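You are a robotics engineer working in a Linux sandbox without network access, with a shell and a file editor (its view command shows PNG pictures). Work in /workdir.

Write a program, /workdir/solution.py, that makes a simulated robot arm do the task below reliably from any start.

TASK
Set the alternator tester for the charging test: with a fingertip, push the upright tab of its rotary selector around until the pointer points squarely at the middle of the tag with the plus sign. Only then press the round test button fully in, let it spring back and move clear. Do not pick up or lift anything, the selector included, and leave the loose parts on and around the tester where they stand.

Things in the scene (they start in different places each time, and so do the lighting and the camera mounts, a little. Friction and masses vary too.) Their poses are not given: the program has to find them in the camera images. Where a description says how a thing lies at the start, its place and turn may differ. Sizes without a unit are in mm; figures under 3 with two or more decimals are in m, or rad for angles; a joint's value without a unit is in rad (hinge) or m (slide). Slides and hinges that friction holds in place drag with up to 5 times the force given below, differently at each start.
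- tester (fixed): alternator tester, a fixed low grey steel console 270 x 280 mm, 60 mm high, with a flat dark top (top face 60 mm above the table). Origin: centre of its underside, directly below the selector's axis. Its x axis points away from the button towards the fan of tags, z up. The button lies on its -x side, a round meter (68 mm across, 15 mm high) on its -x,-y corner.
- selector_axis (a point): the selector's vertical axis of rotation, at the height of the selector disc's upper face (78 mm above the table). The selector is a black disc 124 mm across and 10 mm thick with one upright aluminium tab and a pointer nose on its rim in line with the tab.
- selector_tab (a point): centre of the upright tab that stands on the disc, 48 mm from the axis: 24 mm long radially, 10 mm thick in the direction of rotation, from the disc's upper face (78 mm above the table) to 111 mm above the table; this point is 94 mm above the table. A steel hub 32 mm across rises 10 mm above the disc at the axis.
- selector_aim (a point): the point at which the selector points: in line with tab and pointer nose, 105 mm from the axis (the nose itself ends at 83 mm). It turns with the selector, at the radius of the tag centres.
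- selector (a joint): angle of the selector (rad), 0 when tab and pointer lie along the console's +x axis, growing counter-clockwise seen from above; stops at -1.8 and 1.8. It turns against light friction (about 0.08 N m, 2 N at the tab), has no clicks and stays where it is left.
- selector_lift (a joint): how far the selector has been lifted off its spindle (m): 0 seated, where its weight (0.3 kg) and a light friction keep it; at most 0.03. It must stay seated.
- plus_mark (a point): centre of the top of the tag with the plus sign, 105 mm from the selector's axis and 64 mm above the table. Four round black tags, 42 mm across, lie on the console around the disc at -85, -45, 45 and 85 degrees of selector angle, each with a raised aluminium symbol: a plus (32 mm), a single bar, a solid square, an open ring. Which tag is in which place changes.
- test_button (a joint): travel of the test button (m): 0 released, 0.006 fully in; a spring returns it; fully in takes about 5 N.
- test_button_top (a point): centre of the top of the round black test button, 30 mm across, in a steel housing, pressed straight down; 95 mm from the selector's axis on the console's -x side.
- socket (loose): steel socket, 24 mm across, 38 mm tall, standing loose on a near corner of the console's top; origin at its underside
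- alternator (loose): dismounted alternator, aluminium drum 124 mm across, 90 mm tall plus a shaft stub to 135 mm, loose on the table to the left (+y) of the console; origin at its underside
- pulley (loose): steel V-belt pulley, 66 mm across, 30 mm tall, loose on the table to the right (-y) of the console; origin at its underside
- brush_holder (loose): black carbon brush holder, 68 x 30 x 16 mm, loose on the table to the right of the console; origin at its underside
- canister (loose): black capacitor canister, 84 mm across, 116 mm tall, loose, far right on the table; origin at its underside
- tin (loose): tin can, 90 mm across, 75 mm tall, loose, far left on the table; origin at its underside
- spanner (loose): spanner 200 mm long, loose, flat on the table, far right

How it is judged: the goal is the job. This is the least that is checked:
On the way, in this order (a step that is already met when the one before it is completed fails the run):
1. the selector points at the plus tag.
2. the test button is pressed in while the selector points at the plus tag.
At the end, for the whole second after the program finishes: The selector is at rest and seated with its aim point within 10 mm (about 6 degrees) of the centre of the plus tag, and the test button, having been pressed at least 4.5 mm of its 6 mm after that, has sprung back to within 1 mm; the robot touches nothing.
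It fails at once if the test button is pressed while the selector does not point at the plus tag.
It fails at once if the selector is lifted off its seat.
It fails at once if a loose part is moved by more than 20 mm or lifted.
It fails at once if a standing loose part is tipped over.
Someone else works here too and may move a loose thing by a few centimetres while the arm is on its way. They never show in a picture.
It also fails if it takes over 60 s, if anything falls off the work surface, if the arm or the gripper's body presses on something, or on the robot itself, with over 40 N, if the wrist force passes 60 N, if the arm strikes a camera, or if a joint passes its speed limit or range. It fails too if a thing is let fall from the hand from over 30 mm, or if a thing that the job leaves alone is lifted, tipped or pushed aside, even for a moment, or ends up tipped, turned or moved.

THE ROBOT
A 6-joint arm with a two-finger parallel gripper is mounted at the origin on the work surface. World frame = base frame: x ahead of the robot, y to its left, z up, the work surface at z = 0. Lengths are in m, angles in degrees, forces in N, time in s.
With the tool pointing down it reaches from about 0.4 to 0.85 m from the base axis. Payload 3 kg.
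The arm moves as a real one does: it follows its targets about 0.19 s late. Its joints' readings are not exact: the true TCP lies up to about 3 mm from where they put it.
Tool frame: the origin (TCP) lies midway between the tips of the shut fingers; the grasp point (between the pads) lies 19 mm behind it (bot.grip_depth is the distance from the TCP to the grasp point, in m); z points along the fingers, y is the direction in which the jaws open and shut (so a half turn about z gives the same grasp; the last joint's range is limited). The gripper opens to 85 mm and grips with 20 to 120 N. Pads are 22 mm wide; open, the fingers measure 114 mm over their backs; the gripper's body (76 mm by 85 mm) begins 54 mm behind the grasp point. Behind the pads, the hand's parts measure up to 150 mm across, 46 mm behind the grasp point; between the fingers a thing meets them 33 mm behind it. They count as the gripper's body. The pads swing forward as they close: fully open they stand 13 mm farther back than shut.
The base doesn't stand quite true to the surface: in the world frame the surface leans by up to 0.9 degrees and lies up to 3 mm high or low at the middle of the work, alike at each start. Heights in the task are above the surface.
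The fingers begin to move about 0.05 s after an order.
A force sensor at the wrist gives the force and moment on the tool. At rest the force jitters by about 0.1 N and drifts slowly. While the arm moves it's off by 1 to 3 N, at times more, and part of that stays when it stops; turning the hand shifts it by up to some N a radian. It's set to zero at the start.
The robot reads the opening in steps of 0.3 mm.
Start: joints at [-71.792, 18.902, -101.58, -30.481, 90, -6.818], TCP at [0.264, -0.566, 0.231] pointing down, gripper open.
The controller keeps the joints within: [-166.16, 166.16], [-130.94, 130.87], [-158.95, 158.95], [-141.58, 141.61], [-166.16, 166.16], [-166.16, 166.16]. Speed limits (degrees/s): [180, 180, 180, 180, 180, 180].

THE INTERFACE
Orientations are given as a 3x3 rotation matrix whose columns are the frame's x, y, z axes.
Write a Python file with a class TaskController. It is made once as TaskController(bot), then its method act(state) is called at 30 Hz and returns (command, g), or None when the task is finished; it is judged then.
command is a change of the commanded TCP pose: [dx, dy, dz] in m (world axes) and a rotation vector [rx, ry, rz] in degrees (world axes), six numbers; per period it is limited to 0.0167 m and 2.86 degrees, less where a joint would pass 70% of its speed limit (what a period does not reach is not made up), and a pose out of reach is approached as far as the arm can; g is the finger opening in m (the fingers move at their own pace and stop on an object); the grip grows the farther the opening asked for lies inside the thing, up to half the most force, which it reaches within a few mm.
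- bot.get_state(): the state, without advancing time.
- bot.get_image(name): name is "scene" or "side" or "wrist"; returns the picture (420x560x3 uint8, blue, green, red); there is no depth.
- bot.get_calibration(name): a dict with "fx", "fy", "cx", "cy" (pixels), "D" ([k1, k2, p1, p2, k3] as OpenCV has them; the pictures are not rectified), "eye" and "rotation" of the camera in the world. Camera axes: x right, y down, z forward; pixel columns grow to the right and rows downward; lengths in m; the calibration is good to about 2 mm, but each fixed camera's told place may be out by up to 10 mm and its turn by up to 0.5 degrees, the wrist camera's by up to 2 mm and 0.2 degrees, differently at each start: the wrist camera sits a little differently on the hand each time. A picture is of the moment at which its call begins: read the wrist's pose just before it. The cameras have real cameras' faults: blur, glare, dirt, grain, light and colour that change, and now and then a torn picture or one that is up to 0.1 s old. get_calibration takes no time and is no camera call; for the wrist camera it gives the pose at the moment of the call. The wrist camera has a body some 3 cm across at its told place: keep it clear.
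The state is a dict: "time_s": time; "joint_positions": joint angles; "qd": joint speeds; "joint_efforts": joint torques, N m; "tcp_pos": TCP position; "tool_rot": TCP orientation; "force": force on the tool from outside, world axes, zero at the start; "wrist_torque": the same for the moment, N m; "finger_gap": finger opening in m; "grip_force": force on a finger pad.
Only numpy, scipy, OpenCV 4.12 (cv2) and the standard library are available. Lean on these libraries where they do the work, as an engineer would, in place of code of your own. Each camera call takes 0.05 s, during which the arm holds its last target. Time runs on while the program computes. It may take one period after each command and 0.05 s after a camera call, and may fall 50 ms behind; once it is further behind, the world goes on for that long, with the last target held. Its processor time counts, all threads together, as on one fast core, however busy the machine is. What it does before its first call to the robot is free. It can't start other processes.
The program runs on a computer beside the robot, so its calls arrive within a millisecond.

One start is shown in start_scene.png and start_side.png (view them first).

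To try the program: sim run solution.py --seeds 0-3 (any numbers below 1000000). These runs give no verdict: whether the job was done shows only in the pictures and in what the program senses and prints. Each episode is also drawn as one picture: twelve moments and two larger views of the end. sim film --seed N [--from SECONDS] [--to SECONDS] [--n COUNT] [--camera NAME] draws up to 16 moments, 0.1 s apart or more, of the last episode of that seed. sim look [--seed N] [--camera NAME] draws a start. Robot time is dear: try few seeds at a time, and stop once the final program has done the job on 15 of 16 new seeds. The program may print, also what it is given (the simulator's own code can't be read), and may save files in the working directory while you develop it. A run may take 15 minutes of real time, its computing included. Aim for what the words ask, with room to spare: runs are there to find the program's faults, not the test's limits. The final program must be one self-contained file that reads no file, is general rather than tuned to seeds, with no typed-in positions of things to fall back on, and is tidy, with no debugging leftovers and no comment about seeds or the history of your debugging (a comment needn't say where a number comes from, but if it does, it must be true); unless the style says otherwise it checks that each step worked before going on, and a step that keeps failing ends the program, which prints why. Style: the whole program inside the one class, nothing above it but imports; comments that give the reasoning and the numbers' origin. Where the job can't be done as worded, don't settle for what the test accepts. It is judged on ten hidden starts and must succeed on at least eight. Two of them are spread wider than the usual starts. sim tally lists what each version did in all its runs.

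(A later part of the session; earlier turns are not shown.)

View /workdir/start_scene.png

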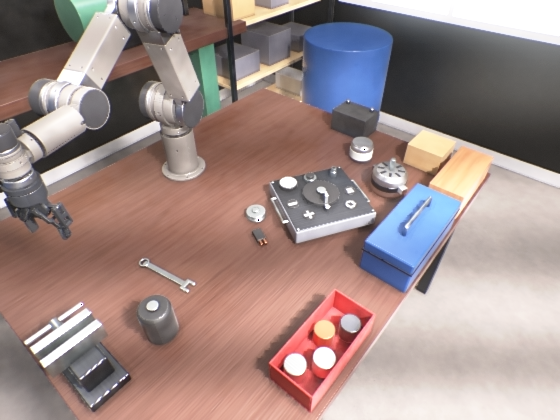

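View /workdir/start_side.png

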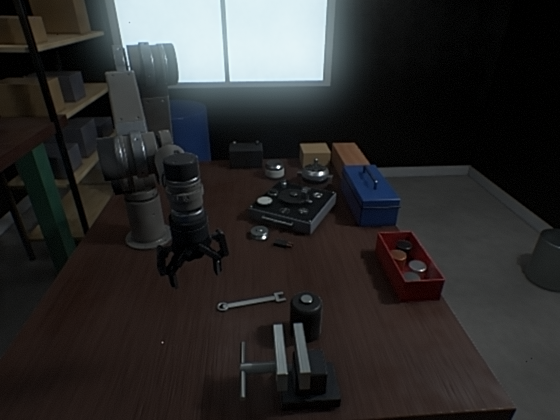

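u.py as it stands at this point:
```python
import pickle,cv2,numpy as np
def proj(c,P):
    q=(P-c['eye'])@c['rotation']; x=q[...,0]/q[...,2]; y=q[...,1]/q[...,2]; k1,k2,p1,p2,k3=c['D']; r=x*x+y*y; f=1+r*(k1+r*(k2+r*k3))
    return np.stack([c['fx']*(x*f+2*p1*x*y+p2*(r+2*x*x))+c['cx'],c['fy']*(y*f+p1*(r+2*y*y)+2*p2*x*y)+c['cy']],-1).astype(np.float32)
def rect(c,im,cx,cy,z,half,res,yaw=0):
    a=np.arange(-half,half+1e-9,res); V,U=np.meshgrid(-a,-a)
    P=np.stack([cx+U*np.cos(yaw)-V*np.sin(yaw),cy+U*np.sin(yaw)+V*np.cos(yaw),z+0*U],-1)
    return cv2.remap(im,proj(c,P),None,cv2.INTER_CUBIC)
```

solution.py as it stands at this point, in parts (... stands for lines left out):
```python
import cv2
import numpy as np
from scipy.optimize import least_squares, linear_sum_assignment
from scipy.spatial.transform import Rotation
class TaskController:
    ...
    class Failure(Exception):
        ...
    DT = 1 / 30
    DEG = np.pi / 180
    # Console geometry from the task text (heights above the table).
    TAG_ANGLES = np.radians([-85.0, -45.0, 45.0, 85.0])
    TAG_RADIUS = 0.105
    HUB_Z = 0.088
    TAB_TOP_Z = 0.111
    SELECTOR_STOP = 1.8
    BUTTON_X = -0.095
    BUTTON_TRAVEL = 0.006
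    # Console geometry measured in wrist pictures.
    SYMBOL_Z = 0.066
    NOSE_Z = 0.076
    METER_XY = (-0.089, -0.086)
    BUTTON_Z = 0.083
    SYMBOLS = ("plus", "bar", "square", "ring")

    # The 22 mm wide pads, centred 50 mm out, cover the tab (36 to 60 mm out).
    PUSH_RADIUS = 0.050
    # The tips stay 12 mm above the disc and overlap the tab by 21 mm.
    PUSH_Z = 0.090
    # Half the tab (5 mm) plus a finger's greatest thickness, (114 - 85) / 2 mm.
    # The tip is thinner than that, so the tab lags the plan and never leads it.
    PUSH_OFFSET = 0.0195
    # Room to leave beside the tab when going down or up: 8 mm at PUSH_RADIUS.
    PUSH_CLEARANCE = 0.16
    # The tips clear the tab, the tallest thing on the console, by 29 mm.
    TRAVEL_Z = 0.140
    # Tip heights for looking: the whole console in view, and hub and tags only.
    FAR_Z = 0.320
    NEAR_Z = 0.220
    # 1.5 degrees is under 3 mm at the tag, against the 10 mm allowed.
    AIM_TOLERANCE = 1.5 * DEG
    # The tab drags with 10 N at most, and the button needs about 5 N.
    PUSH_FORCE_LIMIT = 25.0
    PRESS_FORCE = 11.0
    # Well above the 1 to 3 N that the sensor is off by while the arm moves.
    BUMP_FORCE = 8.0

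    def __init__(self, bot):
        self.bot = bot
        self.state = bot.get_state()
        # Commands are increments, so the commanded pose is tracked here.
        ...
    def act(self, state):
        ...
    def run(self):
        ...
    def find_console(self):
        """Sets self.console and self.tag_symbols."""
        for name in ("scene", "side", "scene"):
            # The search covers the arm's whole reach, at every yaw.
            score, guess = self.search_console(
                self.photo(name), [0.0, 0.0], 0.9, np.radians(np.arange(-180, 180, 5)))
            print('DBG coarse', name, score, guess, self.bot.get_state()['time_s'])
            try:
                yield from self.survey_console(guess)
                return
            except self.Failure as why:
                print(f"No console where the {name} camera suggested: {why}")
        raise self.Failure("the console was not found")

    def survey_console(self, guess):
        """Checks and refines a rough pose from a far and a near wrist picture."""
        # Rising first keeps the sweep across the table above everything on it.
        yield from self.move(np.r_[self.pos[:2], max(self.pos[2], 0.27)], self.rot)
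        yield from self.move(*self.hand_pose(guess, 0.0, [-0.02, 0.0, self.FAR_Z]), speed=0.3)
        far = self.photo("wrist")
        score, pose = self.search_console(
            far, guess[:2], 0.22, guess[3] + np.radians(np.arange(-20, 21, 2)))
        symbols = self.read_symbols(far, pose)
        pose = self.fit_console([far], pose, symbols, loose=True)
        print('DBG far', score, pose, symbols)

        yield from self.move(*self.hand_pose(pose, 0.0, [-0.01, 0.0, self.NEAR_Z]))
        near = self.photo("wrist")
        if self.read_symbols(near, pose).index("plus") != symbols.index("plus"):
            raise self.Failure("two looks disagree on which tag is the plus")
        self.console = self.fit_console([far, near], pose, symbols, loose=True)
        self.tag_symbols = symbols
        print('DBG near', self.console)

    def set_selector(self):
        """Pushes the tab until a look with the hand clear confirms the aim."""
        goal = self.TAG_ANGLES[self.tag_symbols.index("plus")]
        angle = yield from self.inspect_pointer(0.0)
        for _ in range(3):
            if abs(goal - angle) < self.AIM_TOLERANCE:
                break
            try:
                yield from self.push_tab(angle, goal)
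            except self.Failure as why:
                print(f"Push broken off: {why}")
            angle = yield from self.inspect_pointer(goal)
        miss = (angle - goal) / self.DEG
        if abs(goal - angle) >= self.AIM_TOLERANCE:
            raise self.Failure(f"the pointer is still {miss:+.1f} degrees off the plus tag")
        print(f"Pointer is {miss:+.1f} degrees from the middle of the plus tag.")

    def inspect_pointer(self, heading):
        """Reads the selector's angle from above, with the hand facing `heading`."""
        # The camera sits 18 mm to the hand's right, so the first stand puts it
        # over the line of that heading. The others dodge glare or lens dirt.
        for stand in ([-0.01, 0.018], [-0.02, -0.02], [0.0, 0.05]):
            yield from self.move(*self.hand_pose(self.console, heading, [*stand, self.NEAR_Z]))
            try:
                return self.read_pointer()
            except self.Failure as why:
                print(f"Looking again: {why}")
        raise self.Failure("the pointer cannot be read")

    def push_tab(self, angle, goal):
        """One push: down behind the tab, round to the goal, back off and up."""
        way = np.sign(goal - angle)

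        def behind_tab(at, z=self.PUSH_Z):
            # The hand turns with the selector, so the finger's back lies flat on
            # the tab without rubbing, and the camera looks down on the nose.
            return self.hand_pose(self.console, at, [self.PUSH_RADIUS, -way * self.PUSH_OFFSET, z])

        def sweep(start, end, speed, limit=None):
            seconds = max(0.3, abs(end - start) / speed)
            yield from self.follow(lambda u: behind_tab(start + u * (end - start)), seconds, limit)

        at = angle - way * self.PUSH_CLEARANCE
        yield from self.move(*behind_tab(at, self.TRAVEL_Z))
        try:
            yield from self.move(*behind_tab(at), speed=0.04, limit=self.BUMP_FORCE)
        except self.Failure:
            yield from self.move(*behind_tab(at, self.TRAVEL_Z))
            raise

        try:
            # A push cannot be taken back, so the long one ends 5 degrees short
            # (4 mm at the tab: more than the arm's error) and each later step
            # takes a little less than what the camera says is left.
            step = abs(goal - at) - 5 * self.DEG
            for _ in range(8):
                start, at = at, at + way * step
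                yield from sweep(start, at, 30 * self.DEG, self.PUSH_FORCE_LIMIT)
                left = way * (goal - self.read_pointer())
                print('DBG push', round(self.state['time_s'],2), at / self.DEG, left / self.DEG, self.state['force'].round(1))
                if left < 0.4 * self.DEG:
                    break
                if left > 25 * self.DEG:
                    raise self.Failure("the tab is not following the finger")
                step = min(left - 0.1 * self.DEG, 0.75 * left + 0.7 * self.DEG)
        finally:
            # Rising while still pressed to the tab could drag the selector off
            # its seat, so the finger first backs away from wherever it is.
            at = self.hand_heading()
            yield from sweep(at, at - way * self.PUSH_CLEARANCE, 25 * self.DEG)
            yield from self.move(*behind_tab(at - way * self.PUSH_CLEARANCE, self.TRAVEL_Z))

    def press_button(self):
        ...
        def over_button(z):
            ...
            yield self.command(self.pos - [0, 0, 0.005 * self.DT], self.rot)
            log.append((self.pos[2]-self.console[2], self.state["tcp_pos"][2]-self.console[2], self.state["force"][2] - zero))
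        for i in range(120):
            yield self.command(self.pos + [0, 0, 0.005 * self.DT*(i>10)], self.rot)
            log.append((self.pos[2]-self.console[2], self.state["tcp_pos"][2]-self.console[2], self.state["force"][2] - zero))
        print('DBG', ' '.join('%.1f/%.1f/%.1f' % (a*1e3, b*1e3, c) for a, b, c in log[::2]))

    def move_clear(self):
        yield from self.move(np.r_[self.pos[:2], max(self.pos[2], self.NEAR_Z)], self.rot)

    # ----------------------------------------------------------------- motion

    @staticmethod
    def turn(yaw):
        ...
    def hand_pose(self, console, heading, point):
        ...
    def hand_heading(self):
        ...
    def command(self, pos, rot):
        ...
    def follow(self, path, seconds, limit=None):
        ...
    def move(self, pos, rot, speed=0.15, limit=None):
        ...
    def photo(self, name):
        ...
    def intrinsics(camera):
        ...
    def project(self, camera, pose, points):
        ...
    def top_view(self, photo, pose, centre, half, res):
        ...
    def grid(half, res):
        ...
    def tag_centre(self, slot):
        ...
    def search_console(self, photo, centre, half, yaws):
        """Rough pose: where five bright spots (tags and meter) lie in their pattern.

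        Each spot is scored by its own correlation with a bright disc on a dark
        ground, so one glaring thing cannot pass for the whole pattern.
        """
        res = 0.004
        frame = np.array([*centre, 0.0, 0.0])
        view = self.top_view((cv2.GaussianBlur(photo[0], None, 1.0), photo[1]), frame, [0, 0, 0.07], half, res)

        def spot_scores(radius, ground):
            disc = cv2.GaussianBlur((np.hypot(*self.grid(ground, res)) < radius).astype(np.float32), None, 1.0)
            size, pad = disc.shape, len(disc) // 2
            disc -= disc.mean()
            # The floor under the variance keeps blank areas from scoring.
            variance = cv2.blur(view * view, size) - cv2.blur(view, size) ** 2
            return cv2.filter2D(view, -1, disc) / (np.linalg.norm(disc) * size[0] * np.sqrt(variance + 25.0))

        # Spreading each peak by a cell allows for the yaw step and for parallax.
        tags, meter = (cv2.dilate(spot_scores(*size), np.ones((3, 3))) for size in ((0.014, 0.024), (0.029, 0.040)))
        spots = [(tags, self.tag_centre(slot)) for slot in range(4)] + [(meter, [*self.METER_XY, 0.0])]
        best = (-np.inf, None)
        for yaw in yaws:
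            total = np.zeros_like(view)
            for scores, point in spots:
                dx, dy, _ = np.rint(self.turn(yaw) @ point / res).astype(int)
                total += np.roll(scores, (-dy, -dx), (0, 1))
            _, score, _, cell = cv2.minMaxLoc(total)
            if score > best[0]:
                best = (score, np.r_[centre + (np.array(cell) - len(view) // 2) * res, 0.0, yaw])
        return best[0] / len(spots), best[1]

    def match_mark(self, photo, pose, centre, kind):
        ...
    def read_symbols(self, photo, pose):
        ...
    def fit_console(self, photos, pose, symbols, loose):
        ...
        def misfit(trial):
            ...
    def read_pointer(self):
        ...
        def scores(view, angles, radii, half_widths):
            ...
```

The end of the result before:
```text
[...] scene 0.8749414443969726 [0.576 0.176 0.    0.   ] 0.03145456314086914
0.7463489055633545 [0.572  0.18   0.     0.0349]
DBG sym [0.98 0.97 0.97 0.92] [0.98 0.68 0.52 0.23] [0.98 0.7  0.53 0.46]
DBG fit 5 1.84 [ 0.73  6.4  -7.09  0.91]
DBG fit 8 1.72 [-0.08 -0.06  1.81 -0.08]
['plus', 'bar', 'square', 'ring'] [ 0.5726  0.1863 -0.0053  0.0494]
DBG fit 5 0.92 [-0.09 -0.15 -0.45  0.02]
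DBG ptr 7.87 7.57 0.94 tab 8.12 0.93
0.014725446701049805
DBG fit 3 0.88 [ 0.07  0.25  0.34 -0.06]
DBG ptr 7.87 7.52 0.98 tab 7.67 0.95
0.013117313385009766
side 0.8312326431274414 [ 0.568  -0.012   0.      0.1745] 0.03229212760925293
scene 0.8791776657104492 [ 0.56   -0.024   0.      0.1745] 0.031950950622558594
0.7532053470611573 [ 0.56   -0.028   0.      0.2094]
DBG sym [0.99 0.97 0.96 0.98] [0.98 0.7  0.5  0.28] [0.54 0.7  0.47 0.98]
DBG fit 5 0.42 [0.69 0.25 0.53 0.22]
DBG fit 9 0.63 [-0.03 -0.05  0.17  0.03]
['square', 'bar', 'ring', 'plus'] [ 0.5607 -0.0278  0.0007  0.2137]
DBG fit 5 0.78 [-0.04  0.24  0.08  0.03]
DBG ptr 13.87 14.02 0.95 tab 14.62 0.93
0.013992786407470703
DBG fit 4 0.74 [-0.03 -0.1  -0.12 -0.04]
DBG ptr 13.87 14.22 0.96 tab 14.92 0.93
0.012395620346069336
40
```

```bash
cd /workdir; sim run solution.py --seeds 5-6
```

```text
seed 5: ran (30.47 s)
  peaks (forces smoothed over 0.04 s; joint_speed as a share of its limit): {'wrist_N': 36.07, 'joint_speed': 0.4}
  printed:
    DBG coarse scene 0.8801720619201661 [0.576 0.176 0.    0.   ] 0.15
    DBG sym [0.98 0.98 0.98 0.94] [0.98 0.68 0.54 0.23] [0.98 0.71 0.53 0.47]
    DBG fit 5 0.52 [ 0.61  1.51 -5.92  0.97]
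    DBG far 0.7717517852783203 [ 0.57261312  0.18550917 -0.00591833  0.05178017] ['plus', 'bar', 'square', 'ring']
    DBG sym [0.98 0.98 0.98 0.94] [0.98 0.7  0.52 0.27] [0.98 0.71 0.53 0.46]
    DBG fit 10 1.22 [-0.05  0.12  0.4  -0.11]
    DBG near [ 0.57256612  0.18562457 -0.00551718  0.04994661]
    DBG fit 5 0.76 [ 0.04 -0.03  0.31  0.04]
    DBG ptr 7.87 7.37 0.95 tab 8.02 0.94
    DBG fit 2 0.8 [-0.96  0.41  0.76 -0.1 ]
    DBG ptr -77.13 -77.58 0.97 tab -77.93 0.45
    DBG push 12.73 -80.00000000000001 7.417596876451848 [5.4 0.7 4.9]
    DBG fit 2 0.43 [-0.98  0.56  0.57  0.05]
    DBG ptr -84.13 -84.23 0.97 tab -84.83 0.41
    DBG push 13.65 -86.26319765733889 0.7675968764518418 [5.7 0.  4.7]
    DBG fit 2 0.44 [-0.98  0.56  0.57  0.05]
    DBG ptr -85.13 -84.88 0.97 tab -85.53 0.41
    DBG push 14.33 -86.93079453379075 0.11759687645183141 [5.8 0.1 5.1]
    DBG fit 2 0.65 [-0.98  0.45  0.22 -0.08]
    DBG ptr -85.13 -84.68 0.94 tab -84.73 0.92
    Pointer is +0.3 degrees from the middle of the plus tag.
    DBG 90.8/91.8/-0.0 90.5/91.7/-0.2 90.2/91.5/-0.2 89.8/91.2/-0.0 89.5/90.9/-0.3 89.2/90.6/-0.3 88.8/90.3/-0.0 88.5/90.0/-0.3 88.2/89.6/-0.3 87.8/89.3/-0.3 87.5/89.0/-0.1 87.2/88.6/-0.4 86.8/88.3/-0.5 86.5/88.0/-0.4 86.2/87.6/-0.5 85.8/87.3/-0.2 85.5/86.9/-0.0 85.2/86.6/-0.2 84.8/86.3/1.0 84.5/86.0/1.3 84.2/85.7/1.6 83.8/85.3/1.8 83.5/85.0/1.9 83.2/84.7/2.1 82.8/84.3/2.1 82.5/84.0/2.4 82.2/83.7/2.3 81.8/83.3/2.6 81.5/83.0/3.0 81.2/82.7/3.1 80.8/82.3/3.4 80.5/82.0/3.4 80.2/81.7/3.9 79.8/81.3/4.1 79.5/81.0/4.0 79.2/80.7/4.0 78.8/80.4/6.6 78.5/80.2/13.6 78.5/80.1/20.2 78.5/80.0/24.9 78.5/80.0/26.9 78.5/79.9/28.2 78.5/79.9/28.9 78.7/79.9/29.0 79.0/79.9/29.1 79.3/79.9/29.0 79.7/79.9/29.1 80.0/79.9/29.1 80.3/79.9/28.9 80.7/79.9/28.9 81.0/79.9/29.0 81.3/79.9/29.1 81.7/79.9/28.9 82.0/79.9/28.5 82.3/80.1/20.4 82.7/80.2/13.5 83.0/80.3/7.9 83.3/80.5/4.2 83.7/80.7/4.0 84.0/81.0/3.9 84.3/81.6/3.8 84.7/82.4/3.2 85.0/83.1/2.7 85.3/83.6/2.5 85.7/84.1/1.9 86.0/84.5/2.1 86.3/84.9/1.9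 86.7/85.3/1.3 87.0/85.6/1.2 87.3/85.9/1.3 87.7/86.3/1.3 88.0/86.9/-0.3 88.3/87.4/-0.3 88.7/87.9/-0.5 89.0/88.4/-0.5 89.3/88.8/-0.6 89.7/89.2/-0.8 90.0/89.6/-0.5 90.3/89.9/-0.4 90.7/90.3/-0.7 91.0/90.6/-0.5 91.3/91.0/-0.6 91.7/91.3/-0.5 92.0/91.7/-0.5 92.3/92.0/-0.6 92.7/92.3/-0.6 93.0/92.7/-0.4 93.3/93.0/-0.4 93.7/93.3/-0.4 94.0/93.7/-0.7 94.3/94.0/-0.7 94.7/94.3/-0.8 95.0/94.7/-0.5 95.3/95.0/-0.2 95.7/95.3/-0.3 96.0/95.7/-0.4 96.3/96.0/-0.4 96.7/96.3/-0.6
    Done: the selector points at the plus tag and the button was pressed.
seed 6: ran (29.02 s)
  peaks (forces smoothed over 0.04 s; joint_speed as a share of its limit): {'wrist_N': 35.83, 'joint_speed': 0.39}
  printed:
    DBG coarse scene 0.8801775932312011 [ 0.56       -0.024       0.          0.17453293] 0.15
    DBG sym [0.99 0.97 0.96 0.97] [0.97 0.71 0.52 0.28] [0.54 0.7  0.43 0.97]
    DBG fit 5 0.54 [0.53 0.08 0.31 2.25]
    DBG far 0.7647776126861572 [ 5.60530749e-01 -2.79211723e-02  3.05292780e-04  2.13868733e-01] ['square', 'bar', 'ring', 'plus']
    DBG sym [0.99 0.98 0.95 0.98] [0.98 0.71 0.51 0.29] [0.54 0.71 0.45 0.98]
    DBG fit 10 1.41 [ 0.09  0.05 -0.2   0.01]
    DBG near [ 5.60625221e-01 -2.78716854e-02  1.04971347e-04  2.13973632e-01]
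    DBG fit 5 0.86 [-0.06 -0.12  0.08  0.01]
    DBG ptr 14.87 14.32 0.97 tab 15.02 0.91
    DBG fit 2 0.44 [ 1.83  0.02 -0.6   0.06]
    DBG ptr 80.87 80.77 0.96 tab 80.82 0.52
    DBG push 11.47 80.00000000000001 4.232403123547936 [ 4.1 -0.   0.9]
    DBG fit 2 0.41 [ 1.86  0.01 -0.59  0.05]
    DBG ptr 84.87 85.22 0.94 tab 85.27 0.5
    DBG push 12.32 83.87430234266097 -0.2175968764520669 [ 4.3 -3.6 -3.5]
    DBG fit 2 0.3 [1.83 0.09 0.01 0.08]
    DBG ptr 84.87 85.12 0.96 tab 84.97 0.95
    Pointer is +0.1 degrees from the middle of the plus tag.
    DBG 90.8/91.8/0.1 90.5/91.7/-0.1 90.2/91.5/-0.0 89.8/91.2/0.2 89.5/90.9/0.1 89.2/90.6/-0.2 88.8/90.3/-0.1 88.5/90.0/-0.2 88.2/89.6/0.4 87.8/89.3/0.0 87.5/89.0/0.2 87.2/88.6/0.2 86.8/88.3/0.0 86.5/88.0/0.1 86.2/87.6/-0.1 85.8/87.3/-0.0 85.5/87.0/0.1 85.2/86.6/-0.1 84.8/86.3/-0.2 84.5/86.0/0.1 84.2/85.6/-0.1 83.8/85.3/-0.0 83.5/85.0/0.0 83.2/84.6/-0.1 82.8/84.3/-0.2 82.5/84.0/1.2 82.2/83.7/1.1 81.8/83.3/1.7 81.5/83.0/1.9 81.2/82.7/2.0 80.8/82.3/2.4 80.5/82.0/2.6 80.2/81.7/2.8 79.8/81.3/2.8 79.5/81.0/3.5 79.2/80.7/3.3 78.8/80.3/3.6 78.5/80.0/3.7 78.2/79.7/3.8 77.8/79.4/3.9 77.5/79.0/4.3 77.2/78.7/4.4 76.8/78.4/4.5 76.5/78.1/9.1 76.3/77.9/16.4 76.3/77.8/22.7 76.3/77.8/26.2 76.3/77.7/28.2 76.3/77.7/28.9 76.3/77.7/29.6 76.7/77.7/29.5 77.0/77.7/29.7 77.3/77.7/29.8 77.7/77.7/29.8 78.0/77.7/29.7 78.3/77.7/29.5 78.7/77.7/29.8 79.0/77.7/29.7 79.3/77.7/29.6 79.7/77.8/22.4 80.0/78.0/14.6 80.3/78.1/8.5 80.7/78.2/4.1 81.0/78.4/4.6 81.3/78.7/4.0 81.7/79.2/4.2 82.0/79.8/3.7 82.3/80.5/3.1 82.7/81.0/2.7 83.0/81.4/2.7 83.3/81.8/2.4 83.7/82.2/2.3 84.0/82.5/2.0 84.3/82.9/2.0 84.7/83.3/1.5 85.0/83.9/0.9 85.3/84.5/-0.3 85.7/85.0/-0.2 86.0/85.4/-0.4 86.3/85.8/-0.2 86.7/86.2/-0.0 87.0/86.6/-0.3 87.3/86.9/-0.3 87.7/87.3/0.0 88.0/87.6/-0.4 88.3/88.0/-0.1 88.7/88.3/-0.3 89.0/88.7/-0.0 89.3/89.0/-0.1 89.7/89.3/-0.1 90.0/89.7/-0.1 90.3/90.0/-0.4 90.7/90.3/-0.2 91.0/90.7/-0.2 91.3/91.0/-0.3 91.7/91.3/-0.2 92.0/91.7/-0.1 92.3/92.0/-0.4 92.7/92.4/-0.3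 93.0/92.7/-0.3 93.3/93.0/-0.5 93.7/93.4/-0.4 94.0/93.7/-0.4 94.3/94.0/-0.7
    Done: the selector points at the plus tag and the button was pressed.
seed 5 drawn, picture: /workdir/pics/film_6_5.png
seed 6 drawn, picture: /workdir/pics/film_6_6.png
2 run
```

View /workdir/pics/film_6_5.png

```bash
cd /workdir; python3 -c "
from u import *
import glob
im=[pickle.load(open(f,'rb'))[1] for f in sorted(glob.glob('data/s_*'))]
print(len(im)); im=[im[i] for i in (1,3,4,6,7,9,12,13,14)]
cv2.imwrite('m.png',np.vstack([np.hstack(im[i:i+3]) for i in (0,3,6)]))"
```

View /workdir/m.png

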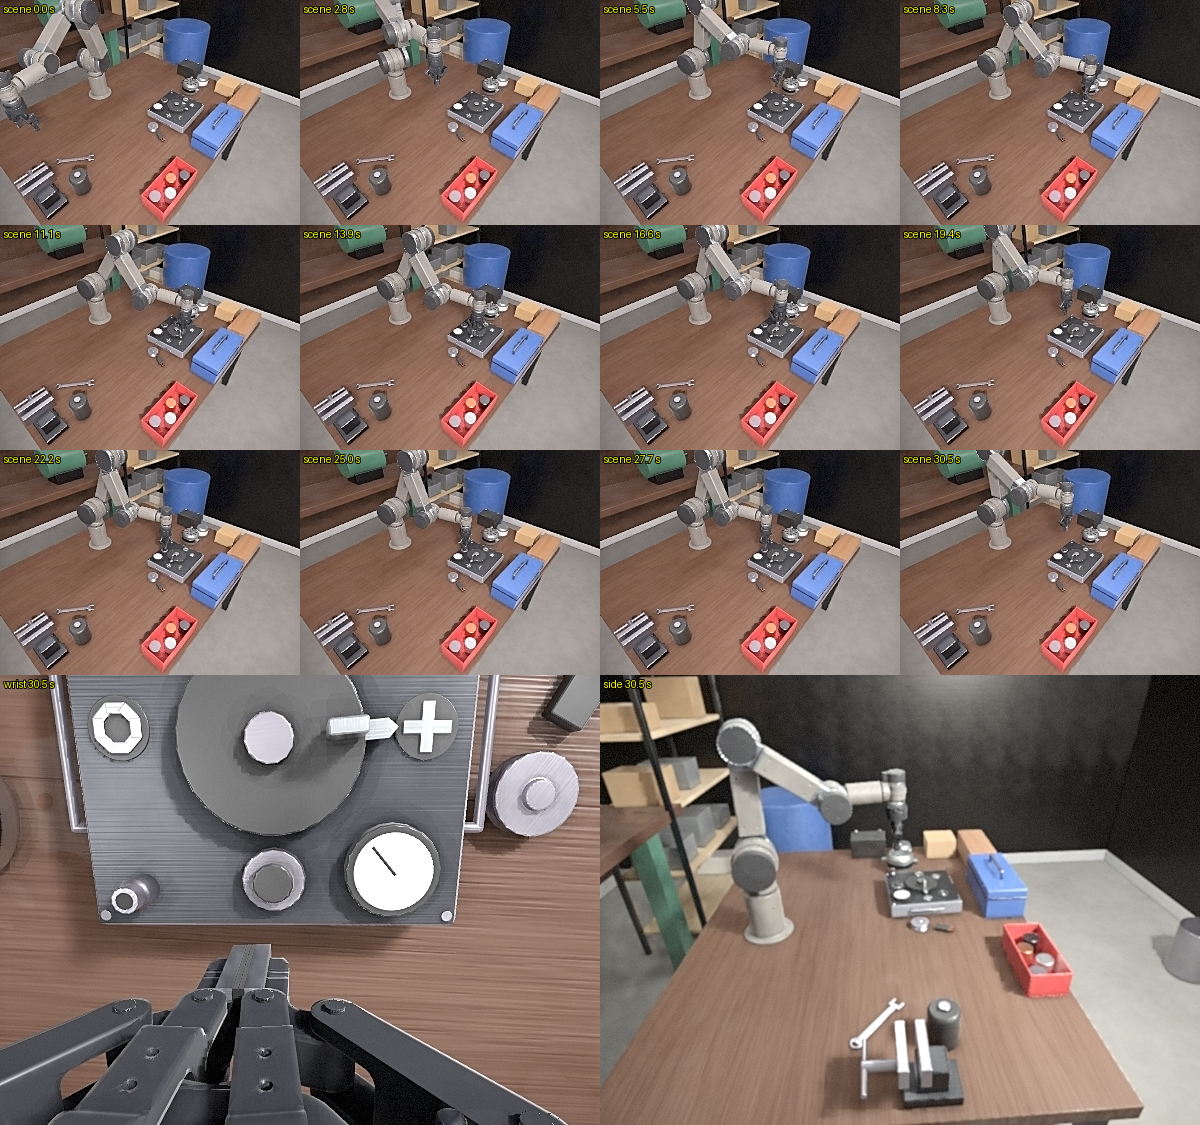

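```text
15
```

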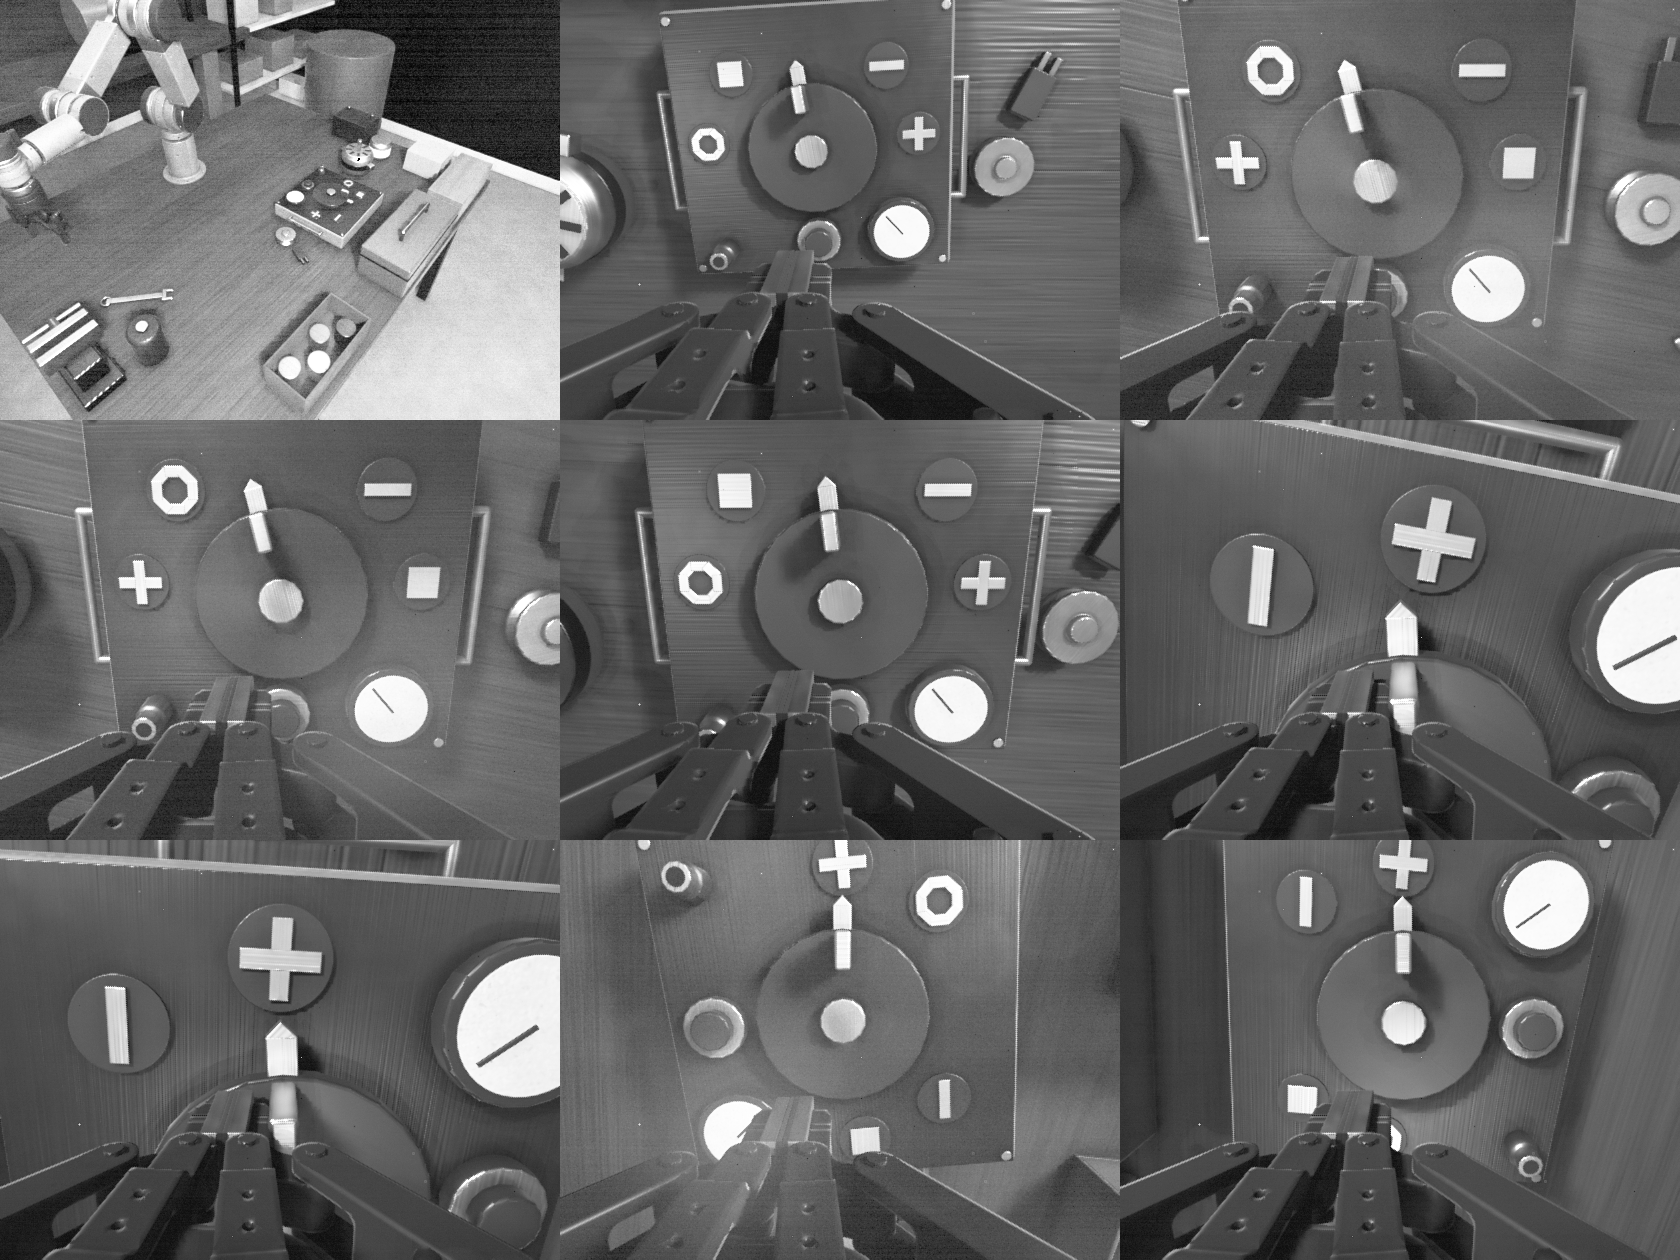

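```bash
cd /workdir; cat > ed.py <<'E'
s=open('solution.py').read()
def between(a,b,new):
    global s
    i=s.index(a); j=s.index(b,i); s=s[:i]+new+s[j:]
def rep(a,b):
    global s
    assert s.count(a)==1,a
    s=s.replace(a,b)
rep("    BUTTON_Z = 0.083\n","")
rep('''    SYMBOLS = ("plus", "bar", "square", "ring")
''','''    # Height of the button's top, measured by touch.
    BUTTON_Z = 0.085
''')
rep('''    BUTTON_TRAVEL = 0.006
''','''    BUTTON_TRAVEL = 0.006
    SYMBOLS = ("plus", "bar", "square", "ring")
''')
between("    # The tips stay 12 mm","    # The tips clear the tab",'''    # A push starts with the tips 15 mm above the disc, overlapping the tab by 18.
    PUSH_Z = 0.093
    # Half the tab (5 mm) plus a finger's thickness, (114 - 85) / 2 mm.
    PUSH_OFFSET = 0.0195
    # Room to leave beside the tab when going down or up: 10 mm at PUSH_RADIUS.
    PUSH_CLEARANCE = 0.2
    # A push cannot be taken back, so a blind one ends this far short: 5 mm at
    # the tab, which covers the errors of the arm and the camera mount.
    PUSH_RESERVE = 6 * DEG
''')
between("    # The tab drags with","    # Well above",'''    # The tab drags with 10 N at most.
    PUSH_FORCE_LIMIT = 25.0
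    # The button's spring starts at about 1.2 N and ends under 5 N (measured),
    # so the first force means touch and the second means the hard stop.
    TOUCH_FORCE = 0.7
    STOP_FORCE = 9.0
''')
between('''        for name in ("scene", "side", "scene")''','''    def survey_console''','''        # The search covers the arm's whole reach, at every yaw.
        yaws = np.radians(np.arange(-180, 180, 5))
        finds = [self.search_console(self.photo(name), [0.0, 0.0], 1.0, yaws) for name in ("scene", "side")]
        print('DBG coarse', [(round(a, 2), b.round(3)) for a, b in finds])
        for _, guess in sorted(finds, key=lambda find: -find[0]):
            try:
                yield from self.survey_console(guess)
                return
            except self.Failure as why:
                print(f"No console confirmed at {np.round(guess[:2], 2)}: {why}")
        raise self.Failure("the console was not found")

''')
between('''        angle = yield from self.inspect_pointer(0.0)''','''        miss = ''','''        angle = yield from self.inspect_pointer(0.0)
        last_way, last_heading = 0, None
        for _ in range(3):
            if abs(goal - angle) < self.AIM_TOLERANCE:
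                break
            way = np.sign(goal - angle)
            if way == last_way and abs(goal - angle) < 2 * self.PUSH_RESERVE:
                # The last push showed where the finger meets the tab.
                blind_end = last_heading + goal - angle
            else:
                blind_end = goal - way * self.PUSH_RESERVE
            last_way, last_heading = way, (yield from self.push_tab(angle, goal, blind_end))
            angle = yield from self.inspect_pointer(goal)
''')
rep("([-0.01, 0.018], [-0.02, -0.02], [0.0, 0.05])","([0.005, 0.018], [-0.01, -0.02], [0.02, 0.05])")
between("    def push_tab","    def move_clear",'''    def push_tab(self, angle, goal, blind_end):
        """One push: down behind the tab, round to the goal, back off and up.

        The hand's heading goes to `blind_end` in one sweep and on from there by
        sight. Returns the farthest heading. The caller checks the outcome.
        """
        way = np.sign(goal - angle)

        def behind_tab(heading, z):
            # The hand turns with the selector, so the finger's back stays square
            # to the tab and the camera looks down on the nose.
            return self.hand_pose(self.console, heading, [self.PUSH_RADIUS, -way * self.PUSH_OFFSET, z])

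        def sweep(turn, sink, limit=None):
            heading, z = self.hand_heading(), self.pos[2] - self.console[2]
            seconds = max(0.3, abs(turn) / (30 * self.DEG))
            yield from self.follow(lambda u: behind_tab(heading + u * turn, z - u * sink), seconds, limit)

        start = angle - way * self.PUSH_CLEARANCE
        yield from self.move(*behind_tab(start, self.TRAVEL_Z))
        try:
            yield from self.move(*behind_tab(start, self.PUSH_Z), speed=0.04, limit=self.BUMP_FORCE)
        except self.Failure as why:
            print(f"No way down beside the tab: {why}")
            yield from self.move(*behind_tab(start, self.TRAVEL_Z))
            return start

        try:
            step = way * (blind_end - start)
            for _ in range(8):
                # Friction at the finger can outweigh the selector's 3 N. Sinking a
                # little (more steeply than the table leans) makes it act downwards.
                yield from sweep(way * step, 0.0003 + 0.002 * step, self.PUSH_FORCE_LIMIT)
                left = way * (goal - self.read_pointer())
                print('DBG push', round(self.state['time_s'],2), round(self.hand_heading() / self.DEG,2), round(left / self.DEG,2), self.state['force'].round(1))
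                if left < 0.4 * self.DEG:
                    break
                if left > 25 * self.DEG:
                    raise self.Failure("the tab is not following the finger")
                # Each step takes a little less than is left, so as not to overshoot.
                step = min(left - 0.1 * self.DEG, 0.75 * left + 0.5 * self.DEG)
        except self.Failure as why:
            print(f"Push broken off: {why}")

        # Rising while still pressed to the tab could drag the selector off its
        # seat, so the finger backs away first.
        farthest = self.hand_heading()
        yield from sweep(-way * self.PUSH_CLEARANCE, 0.0005)
        yield from self.move(*behind_tab(self.hand_heading(), self.TRAVEL_Z))
        return farthest

    def press_button(self):
        """Presses the button until a full stroke in and out has been felt."""
        def over_button(z):
            return self.hand_pose(self.console, 0.0, [self.BUTTON_X, 0.0, z])

        yield from self.move(*over_button(self.TRAVEL_Z + 0.02))
        for _ in range(2):
            # 8 mm above the button leaves room for the errors in height.
            yield from self.move(*over_button(self.BUTTON_Z + 0.008), speed=0.06, limit=self.BUMP_FORCE)
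            went_in, came_out = yield from self.stroke_button()
            print(f"Button went in {went_in * 1e3:.1f} mm and came out {came_out * 1e3:.1f} mm.")
            # Touch is felt to within about 1 mm, less well on the faster way out.
            if went_in > self.BUTTON_TRAVEL - 0.001 and came_out > self.BUTTON_TRAVEL - 0.0015:
                return
        raise self.Failure("the button did not go fully in and spring back")

    def stroke_button(self):
        """Down to the hard stop and up again; returns the sprung travel each way."""
        def creep(rate):
            return self.command(self.pos + [0.0, 0.0, rate * self.DT], self.rot)

        def feel():
            return self.state["tcp_pos"][2], self.state["force"][2] - zero

        # The sensor's offset changes with every move, so it is taken afresh.
        samples = []
        for _ in range(6):
            yield creep(0.0)
            samples.append(self.state["force"][2])
        zero = np.mean(samples)

        start = self.pos[2]
        z, force = feel()
        top = z
        while force < self.STOP_FORCE:
            if self.pos[2] < start - 0.022:
                raise self.Failure("no hard stop was felt where the button should be")
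            if force < self.TOUCH_FORCE:
                top = z
            # The stop takes some 20 N per mm (measured) and the arm trails its
            # target, so the second half of the stroke is slow.
            yield creep(-0.005 if top - z < self.BUTTON_TRAVEL / 2 else -0.0012)
            z, force = feel()
        for _ in range(8):
            yield creep(0.0)
        bottom = followed = feel()[0]
        print('DBG btn top', round((top - self.console[2])*1e3,1), self.state['force'].round(1), round(zero,1))

        # A button that springs back keeps pushing on the rising finger.
        while self.pos[2] < top + 0.003:
            yield creep(0.008)
            z, force = feel()
            if force > self.TOUCH_FORCE:
                followed = z
        return top - bottom, followed - bottom

''')
rep("size, pad = disc.shape, len(disc) // 2","size = disc.shape")
rep('''        best = (-np.inf, None)
''','''        # The console can only be where the arm reaches (0.4 to 0.85 m, roughly).
        x, y = self.grid(half, res)
        in_reach = cv2.inRange(np.hypot(x + centre[0], y + centre[1]), 0.35, 0.9)
        best = (-np.inf, None)
''')
rep("cv2.minMaxLoc(total)","cv2.minMaxLoc(total, in_reach)")
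open('solution.py','w').write(s)
E
python3 ed.py; cat > off2.py <<'E'
from u import *
import solution,glob,os
T=solution.TaskController; t=T.__new__(T)
r=pickle.load(open('data/p_0.pkl','rb')); c=r[0][1]
for f in sorted(glob.glob('pics/look_*'),key=os.path.getmtime):
    g=cv2.imread(f,0).astype(np.float32); Y=np.radians(np.arange(-180,180,5))
    s,p=t.search_console((g,c),[0,0.],1.0,Y)
    d=np.abs((Y-p[3]+np.pi)%(2*np.pi)-np.pi)
    s2,p2=t.search_console((g,c),[0,0.],1.0,Y[d>0.4])
    print(f,round(s,2),p[:2].round(3),round(np.degrees(p[3])),'| rival',round(s2,2),p2.round(2))
E
python3 off2.py
```

```bash
cd /workdir; sim run solution.py --seeds 0-3 | grep -v "DBG sym\|drawn"
```

```text
pics/look_1.png 0.84 [0.528 0.068] -10 | rival 0.62 [0.54 0.05 0.   2.18]
pics/look_2.png 0.82 [ 0.58  -0.008] 5 | rival 0.62 [ 0.73  0.    0.   -3.05]
pics/look_3.png 0.84 [0.584 0.   ] -5 | rival 0.64 [ 0.74 -0.    0.   -3.14]
pics/look_4.png 0.78 [ 0.628 -0.06 ] -10 | rival 0.64 [ 0.7  -0.1   0.    2.36]
pics/look_5.png 0.82 [0.604 0.14 ] 0 | rival 0.66 [0.62 0.13 0.   2.36]
pics/look_6.png 0.86 [ 0.596 -0.048] 5 | rival 0.62 [ 0.74 -0.04  0.   -3.05]
pics/look_7.png 0.44 [ 0.276 -0.608] -175 | rival 0.38 [ 0.31 -0.72  0.   -1.92]
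pics/look_8.png 0.81 [ 0.608 -0.108] 10 | rival 0.58 [ 0.73 -0.16  0.    2.88]
pics/look_9.png 0.89 [0.54  0.012] -40 | rival 0.65 [ 0.65 -0.08  0.    2.44]
pics/look_10.png 0.84 [0.572 0.104] -10 | rival 0.64 [0.58 0.09 0.   2.18]
pics/look_11.png 0.86 [0.62  0.044] 5 | rival 0.66 [0.63 0.03 0.   2.44]
pics/look_12.png 0.82 [ 0.552 -0.164] 15 | rival 0.67 [ 0.52 -0.06  0.   -2.09]
pics/look_13.png 0.7 [0.584 0.064] 15 | rival 0.59 [0.6  0.05 0.   2.62]
pics/look_14.png 0.81 [0.616 0.   ] 10 | rival 0.68 [ 0.63 -0.01  0.    2.53]
pics/look_15.png 0.83 [ 0.58  -0.092] -5 | rival 0.66 [ 0.67 -0.13  0.    2.36]
pics/look_16.png 0.89 [0.552 0.   ] -40 | rival 0.63 [ 0.56 -0.01  0.    1.66]
pics/look_17.png 0.82 [0.596 0.068] -25 | rival 0.65 [0.73 0.01 0.   2.71]
pics/look_18.png 0.85 [ 0.536 -0.104] -25 | rival 0.57 [ 0.67 -0.16  0.    2.71]
pics/look_19.png 0.87 [ 0.624 -0.052] -5 | rival 0.65 [ 0.71 -0.03  0.    3.05]
pics/look_20.png 0.84 [ 0.544 -0.076] 10 | rival 0.63 [ 0.52 -0.14  0.   -0.7 ]
pics/look_21.png 0.7 [ 0.612 -0.008] 25 | rival 0.63 [ 0.62 -0.02  0.    2.79]
pics/look_22.png 0.87 [ 0.592 -0.1  ] -20 | rival 0.62 [ 0.67 -0.15  0.    2.18]
pics/look_23.png 0.86 [ 0.612 -0.044] -10 | rival 0.65 [ 0.76 -0.06  0.    3.05]
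pics/look_24.png 0.78 [ 0.644 -0.108] 5 | rival 0.6 [ 0.79 -0.08  0.   -2.97]
pics/look_25.png 0.76 [0.632 0.02 ] 10 | rival 0.59 [0.72 0.01 0.   2.62]
pics/look_26.png 0.86 [0.556 0.008] -25 | rival 0.64 [ 0.69 -0.06  0.    2.71]
pics/look_27.png 0.81 [ 0.564 -0.112] -5 | rival 0.63 [ 0.71 -0.12  0.    3.05]
pics/look_28.png 0.86 [ 0.556 -0.116] -10 | rival 0.65 [ 0.7  -0.14  0.    2.97]
pics/look_29.png 0.86 [ 0.616 -0.144] 0 | rival 0.64 [ 0.62 -0.15  0.    2.36]
pics/look_30.png 0.74 [0.56  0.084] 0 | rival 0.61 [0.57 0.07 0.   2.44]
pics/look_31.png 0.79 [ 0.536 -0.1  ] -10 | rival 0.61 [ 0.54 -0.1   0.    2.09]
pics/look_32.png 0.87 [0.552 0.012] -10 | rival 0.68 [ 0.7  -0.02  0.    2.97]
pics/look_33.png 0.82 [ 0.632 -0.08 ] 0 | rival 0.62 [ 0.64 -0.09  0.    2.36]
pics/look_34.png 0.85 [ 0.568 -0.072] -5 | rival 0.63 [ 0.64 -0.11  0.    2.36]
pics/look_35.png 0.78 [ 0.584 -0.064] 15 | rival 0.63 [ 0.72 -0.22  0.    1.13]
pics/look_36.png 0.84 [ 0.62  -0.116] 10 | rival 0.65 [ 0.7  -0.13  0.    2.62]
pics/look_37.png 0.88 [0.52  0.036] -15 | rival 0.61 [ 0.54  0.04  0.   -2.62]
```

```text
seed 0: ran (27.55 s)
  peaks (forces smoothed over 0.04 s; joint_speed as a share of its limit): {'wrist_N': 14.81, 'joint_speed': 0.38}
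  printed:
    DBG coarse [(0.87, array([ 0.536, -0.144,  0.   , -0.524])), (0.85, array([ 0.54 , -0.156,  0.   , -0.524]))]
    DBG fit 5 0.44 [2.16 0.75 1.62 2.2 ]
    DBG far 0.7024338722229004 [ 0.53816458 -0.151253    0.00162264 -0.45036954] ['square', 'plus', 'bar', 'ring']
    DBG fit 10 0.88 [-0.1  -0.1   0.26 -0.01]
    DBG near [ 0.5380652  -0.15135662  0.00188678 -0.45045919]
    DBG fit 5 0.7 [-0.22 -0.41 -0.11 -0.04]
    DBG ptr -8.13 -7.98 0.91 tab -7.28 0.97
    DBG fit 2 0.58 [0.19 0.76 0.51 0.05]
    DBG ptr -39.13 -39.18 0.91 tab -39.33 0.58
    DBG push 10.15 -39.0 5.82 [ 2.2  3.2 -2.1]
    DBG fit 2 0.0 [ 0.44  0.9  -0.    0.  ]
    DBG ptr -44.13 -43.98 0.92 tab -44.28 0.57
    DBG push 11.03 -43.86 1.02 [3.3 0.5 2.7]
    DBG fit 2 0.0 [ 0.44  0.9  -0.    0.  ]
    DBG ptr -45.13 -45.13 0.92 tab -45.58 0.55
    DBG push 11.75 -44.78 -0.13 [2.7 2.3 1. ]
    DBG fit 4 0.96 [ 0.96  0.97  0.41 -0.01]
    DBG ptr -45.13 -45.48 0.91 tab -45.33 0.96
    Pointer is -0.5 degrees from the middle of the plus tag.
    DBG btn top 83.5 [-7.   0.5 13.2] 0.1
    Button went in 6.4 mm and came out 6.2 mm.
    Done: the selector points at the plus tag and the button was pressed.
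seed 1: ran (29.33 s)
  peaks (forces smoothed over 0.04 s; joint_speed as a share of its limit): {'wrist_N': 15.69, 'joint_speed': 0.39}
  printed:
    DBG coarse [(0.84, array([ 0.528,  0.068,  0.   , -0.175])), (0.75, array([ 0.52 ,  0.056,  0.   , -0.175]))]
    DBG fit 5 0.34 [ 2.88  2.07 -2.47  1.24]
    DBG far 0.7089178562164307 [ 0.51888447  0.07407122 -0.00247483 -0.11799938] ['ring', 'square', 'plus', 'bar']
    DBG fit 10 0.97 [-0.   -0.19  0.27  0.  ]
    DBG near [ 0.51887951  0.07388017 -0.00220581 -0.11795058]
    DBG fit 5 0.55 [-0.1  -0.18  0.08  0.03]
    DBG ptr -11.13 -11.58 0.95 tab -10.83 0.92
    DBG fit 1 0.0 [-0.18 -1.49 -0.   -0.  ]
    DBG ptr 32.87 33.17 0.93 tab 35.02 0.11
    DBG push 11.35 39.0 11.83 [ 9.7 -2.4  2.1]
    DBG fit 1 0.0 [-0.18 -1.49 -0.   -0.  ]
    DBG ptr 41.87 42.12 0.88 tab 43.87 0.07
    DBG push 12.3 48.37 2.88 [ 5.8 -2.9 -0.6]
    DBG fit 2 0.34 [-0.11 -1.8  -0.18  0.11]
    DBG ptr 44.87 44.57 0.86 tab 46.57 0.07
    DBG push 13.12 51.04 0.43 [ 3.3 -4.6 -2.3]
    DBG fit 2 0.34 [-0.11 -1.8  -0.19  0.11]
    DBG ptr 44.87 45.12 0.85 tab 47.77 0.03
    DBG push 13.8 51.37 -0.12 [ 6.7 -2.2  3. ]
    DBG fit 4 0.57 [-0.3  -1.65  0.36 -0.01]
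    DBG ptr 44.87 45.12 0.96 tab 45.37 0.92
    Pointer is +0.1 degrees from the middle of the plus tag.
    DBG btn top 84.6 [-6.4 -3.5 13.5] -0.1
    Button went in 6.2 mm and came out 6.0 mm.
    Done: the selector points at the plus tag and the button was pressed.
seed 2: ran (27.65 s)
  peaks (forces smoothed over 0.04 s; joint_speed as a share of its limit): {'wrist_N': 15.55, 'joint_speed': 0.42}
  printed:
    DBG coarse [(0.87, array([0.544, 0.048, 0.   , 0.087])), (0.82, array([0.56 , 0.052, 0.   , 0.087]))]
    DBG fit 5 0.75 [ 0.89  1.95 -2.62  1.52]
    DBG far 0.7431756973266601 [ 0.54888826  0.03794562 -0.00262141  0.11387672] ['square', 'plus', 'ring', 'bar']
    DBG fit 10 1.22 [-0.    0.14  0.06  0.04]
    DBG near [ 0.54888577  0.03808548 -0.00255729  0.11453986]
    DBG fit 5 1.08 [-0.06 -0.27  0.08 -0.12]
    DBG ptr -4.13 -3.93 0.95 tab -3.13 0.92
    DBG fit 2 0.78 [-0.39  1.81  0.94  0.  ]
    DBG ptr -41.13 -40.63 0.98 tab -40.63 0.59
    DBG push 10.82 -39.0 4.37 [0.7 2.2 1.9]
    DBG fit 2 0.69 [-0.36  2.06  0.74 -0.08]
    DBG ptr -44.13 -44.33 0.98 tab -44.13 0.51
    DBG push 11.67 -42.78 0.67 [-0.2  2.7  0.1]
    DBG fit 2 0.58 [-0.43  2.2   0.52  0.05]
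    DBG ptr -45.13 -44.98 0.98 tab -44.68 0.51
    DBG push 12.38 -43.34 0.02 [ 2.7  0.8 -0.2]
    DBG fit 4 1.12 [ 0.1   2.18  0.08 -0.09]
    DBG ptr -46.13 -45.83 0.96 tab -45.33 0.93
    Pointer is -0.8 degrees from the middle of the plus tag.
    DBG btn top 86.0 [-7.8  1.2 13.6] 0.0
    Button went in 6.4 mm and came out 6.1 mm.
    Done: the selector points at the plus tag and the button was pressed.
seed 3: ran (28.87 s)
  peaks (forces smoothed over 0.04 s; joint_speed as a share of its limit): {'wrist_N': 15.7, 'joint_speed': 0.4}
  printed:
    DBG coarse [(0.88, array([0.552, 0.028, 0.   , 0.   ])), (0.76, array([0.556, 0.016, 0.   , 0.   ]))]
    DBG fit 5 0.44 [ 0.84  1.69 -1.53  0.88]
    DBG far 0.7533310890197754 [ 0.54883856  0.03368783 -0.00152505  0.01537249] ['square', 'plus', 'ring', 'bar']
    DBG fit 10 1.01 [ 0.09 -0.25  0.59  0.06]
    DBG near [ 0.54892631  0.03344026 -0.00093308  0.01647203]
    DBG fit 5 0.57 [-0.1  -0.3  -0.06  0.01]
    DBG ptr 7.87 8.32 0.97 tab 8.92 0.88
    DBG fit 2 0.58 [-0.16  0.27  0.52  0.05]
    DBG ptr -38.13 -38.13 0.96 tab -38.08 0.47
    DBG push 11.12 -39.0 6.87 [-0.   2.8  0.8]
    DBG fit 2 0.58 [-0.19  0.23  0.53  0.05]
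    DBG ptr -44.13 -44.48 0.96 tab -44.48 0.46
    DBG push 12.0 -44.65 0.52 [3.2 0.9 2.3]
    DBG fit 2 0.58 [-0.19  0.23  0.53  0.05]
    DBG ptr -44.13 -44.48 0.96 tab -44.58 0.47
    DBG push 12.68 -45.07 0.52 [ 0.2  1.9 -1.5]
    DBG fit 2 0.58 [-0.19  0.23  0.52  0.05]
    DBG ptr -45.13 -44.88 0.96 tab -45.03 0.42
    DBG push 13.37 -45.49 0.12 [-0.1  2.7 -1.2]
    DBG fit 4 0.73 [ 0.52  0.74  0.14 -0.04]
    DBG ptr -45.13 -45.48 0.97 tab -44.98 0.91
    Pointer is -0.5 degrees from the middle of the plus tag.
    DBG btn top 84.1 [-7.5  2.1 13.4] -0.1
    Button went in 6.3 mm and came out 6.1 mm.
    Done: the selector points at the plus tag and the button was pressed.
4 run
```

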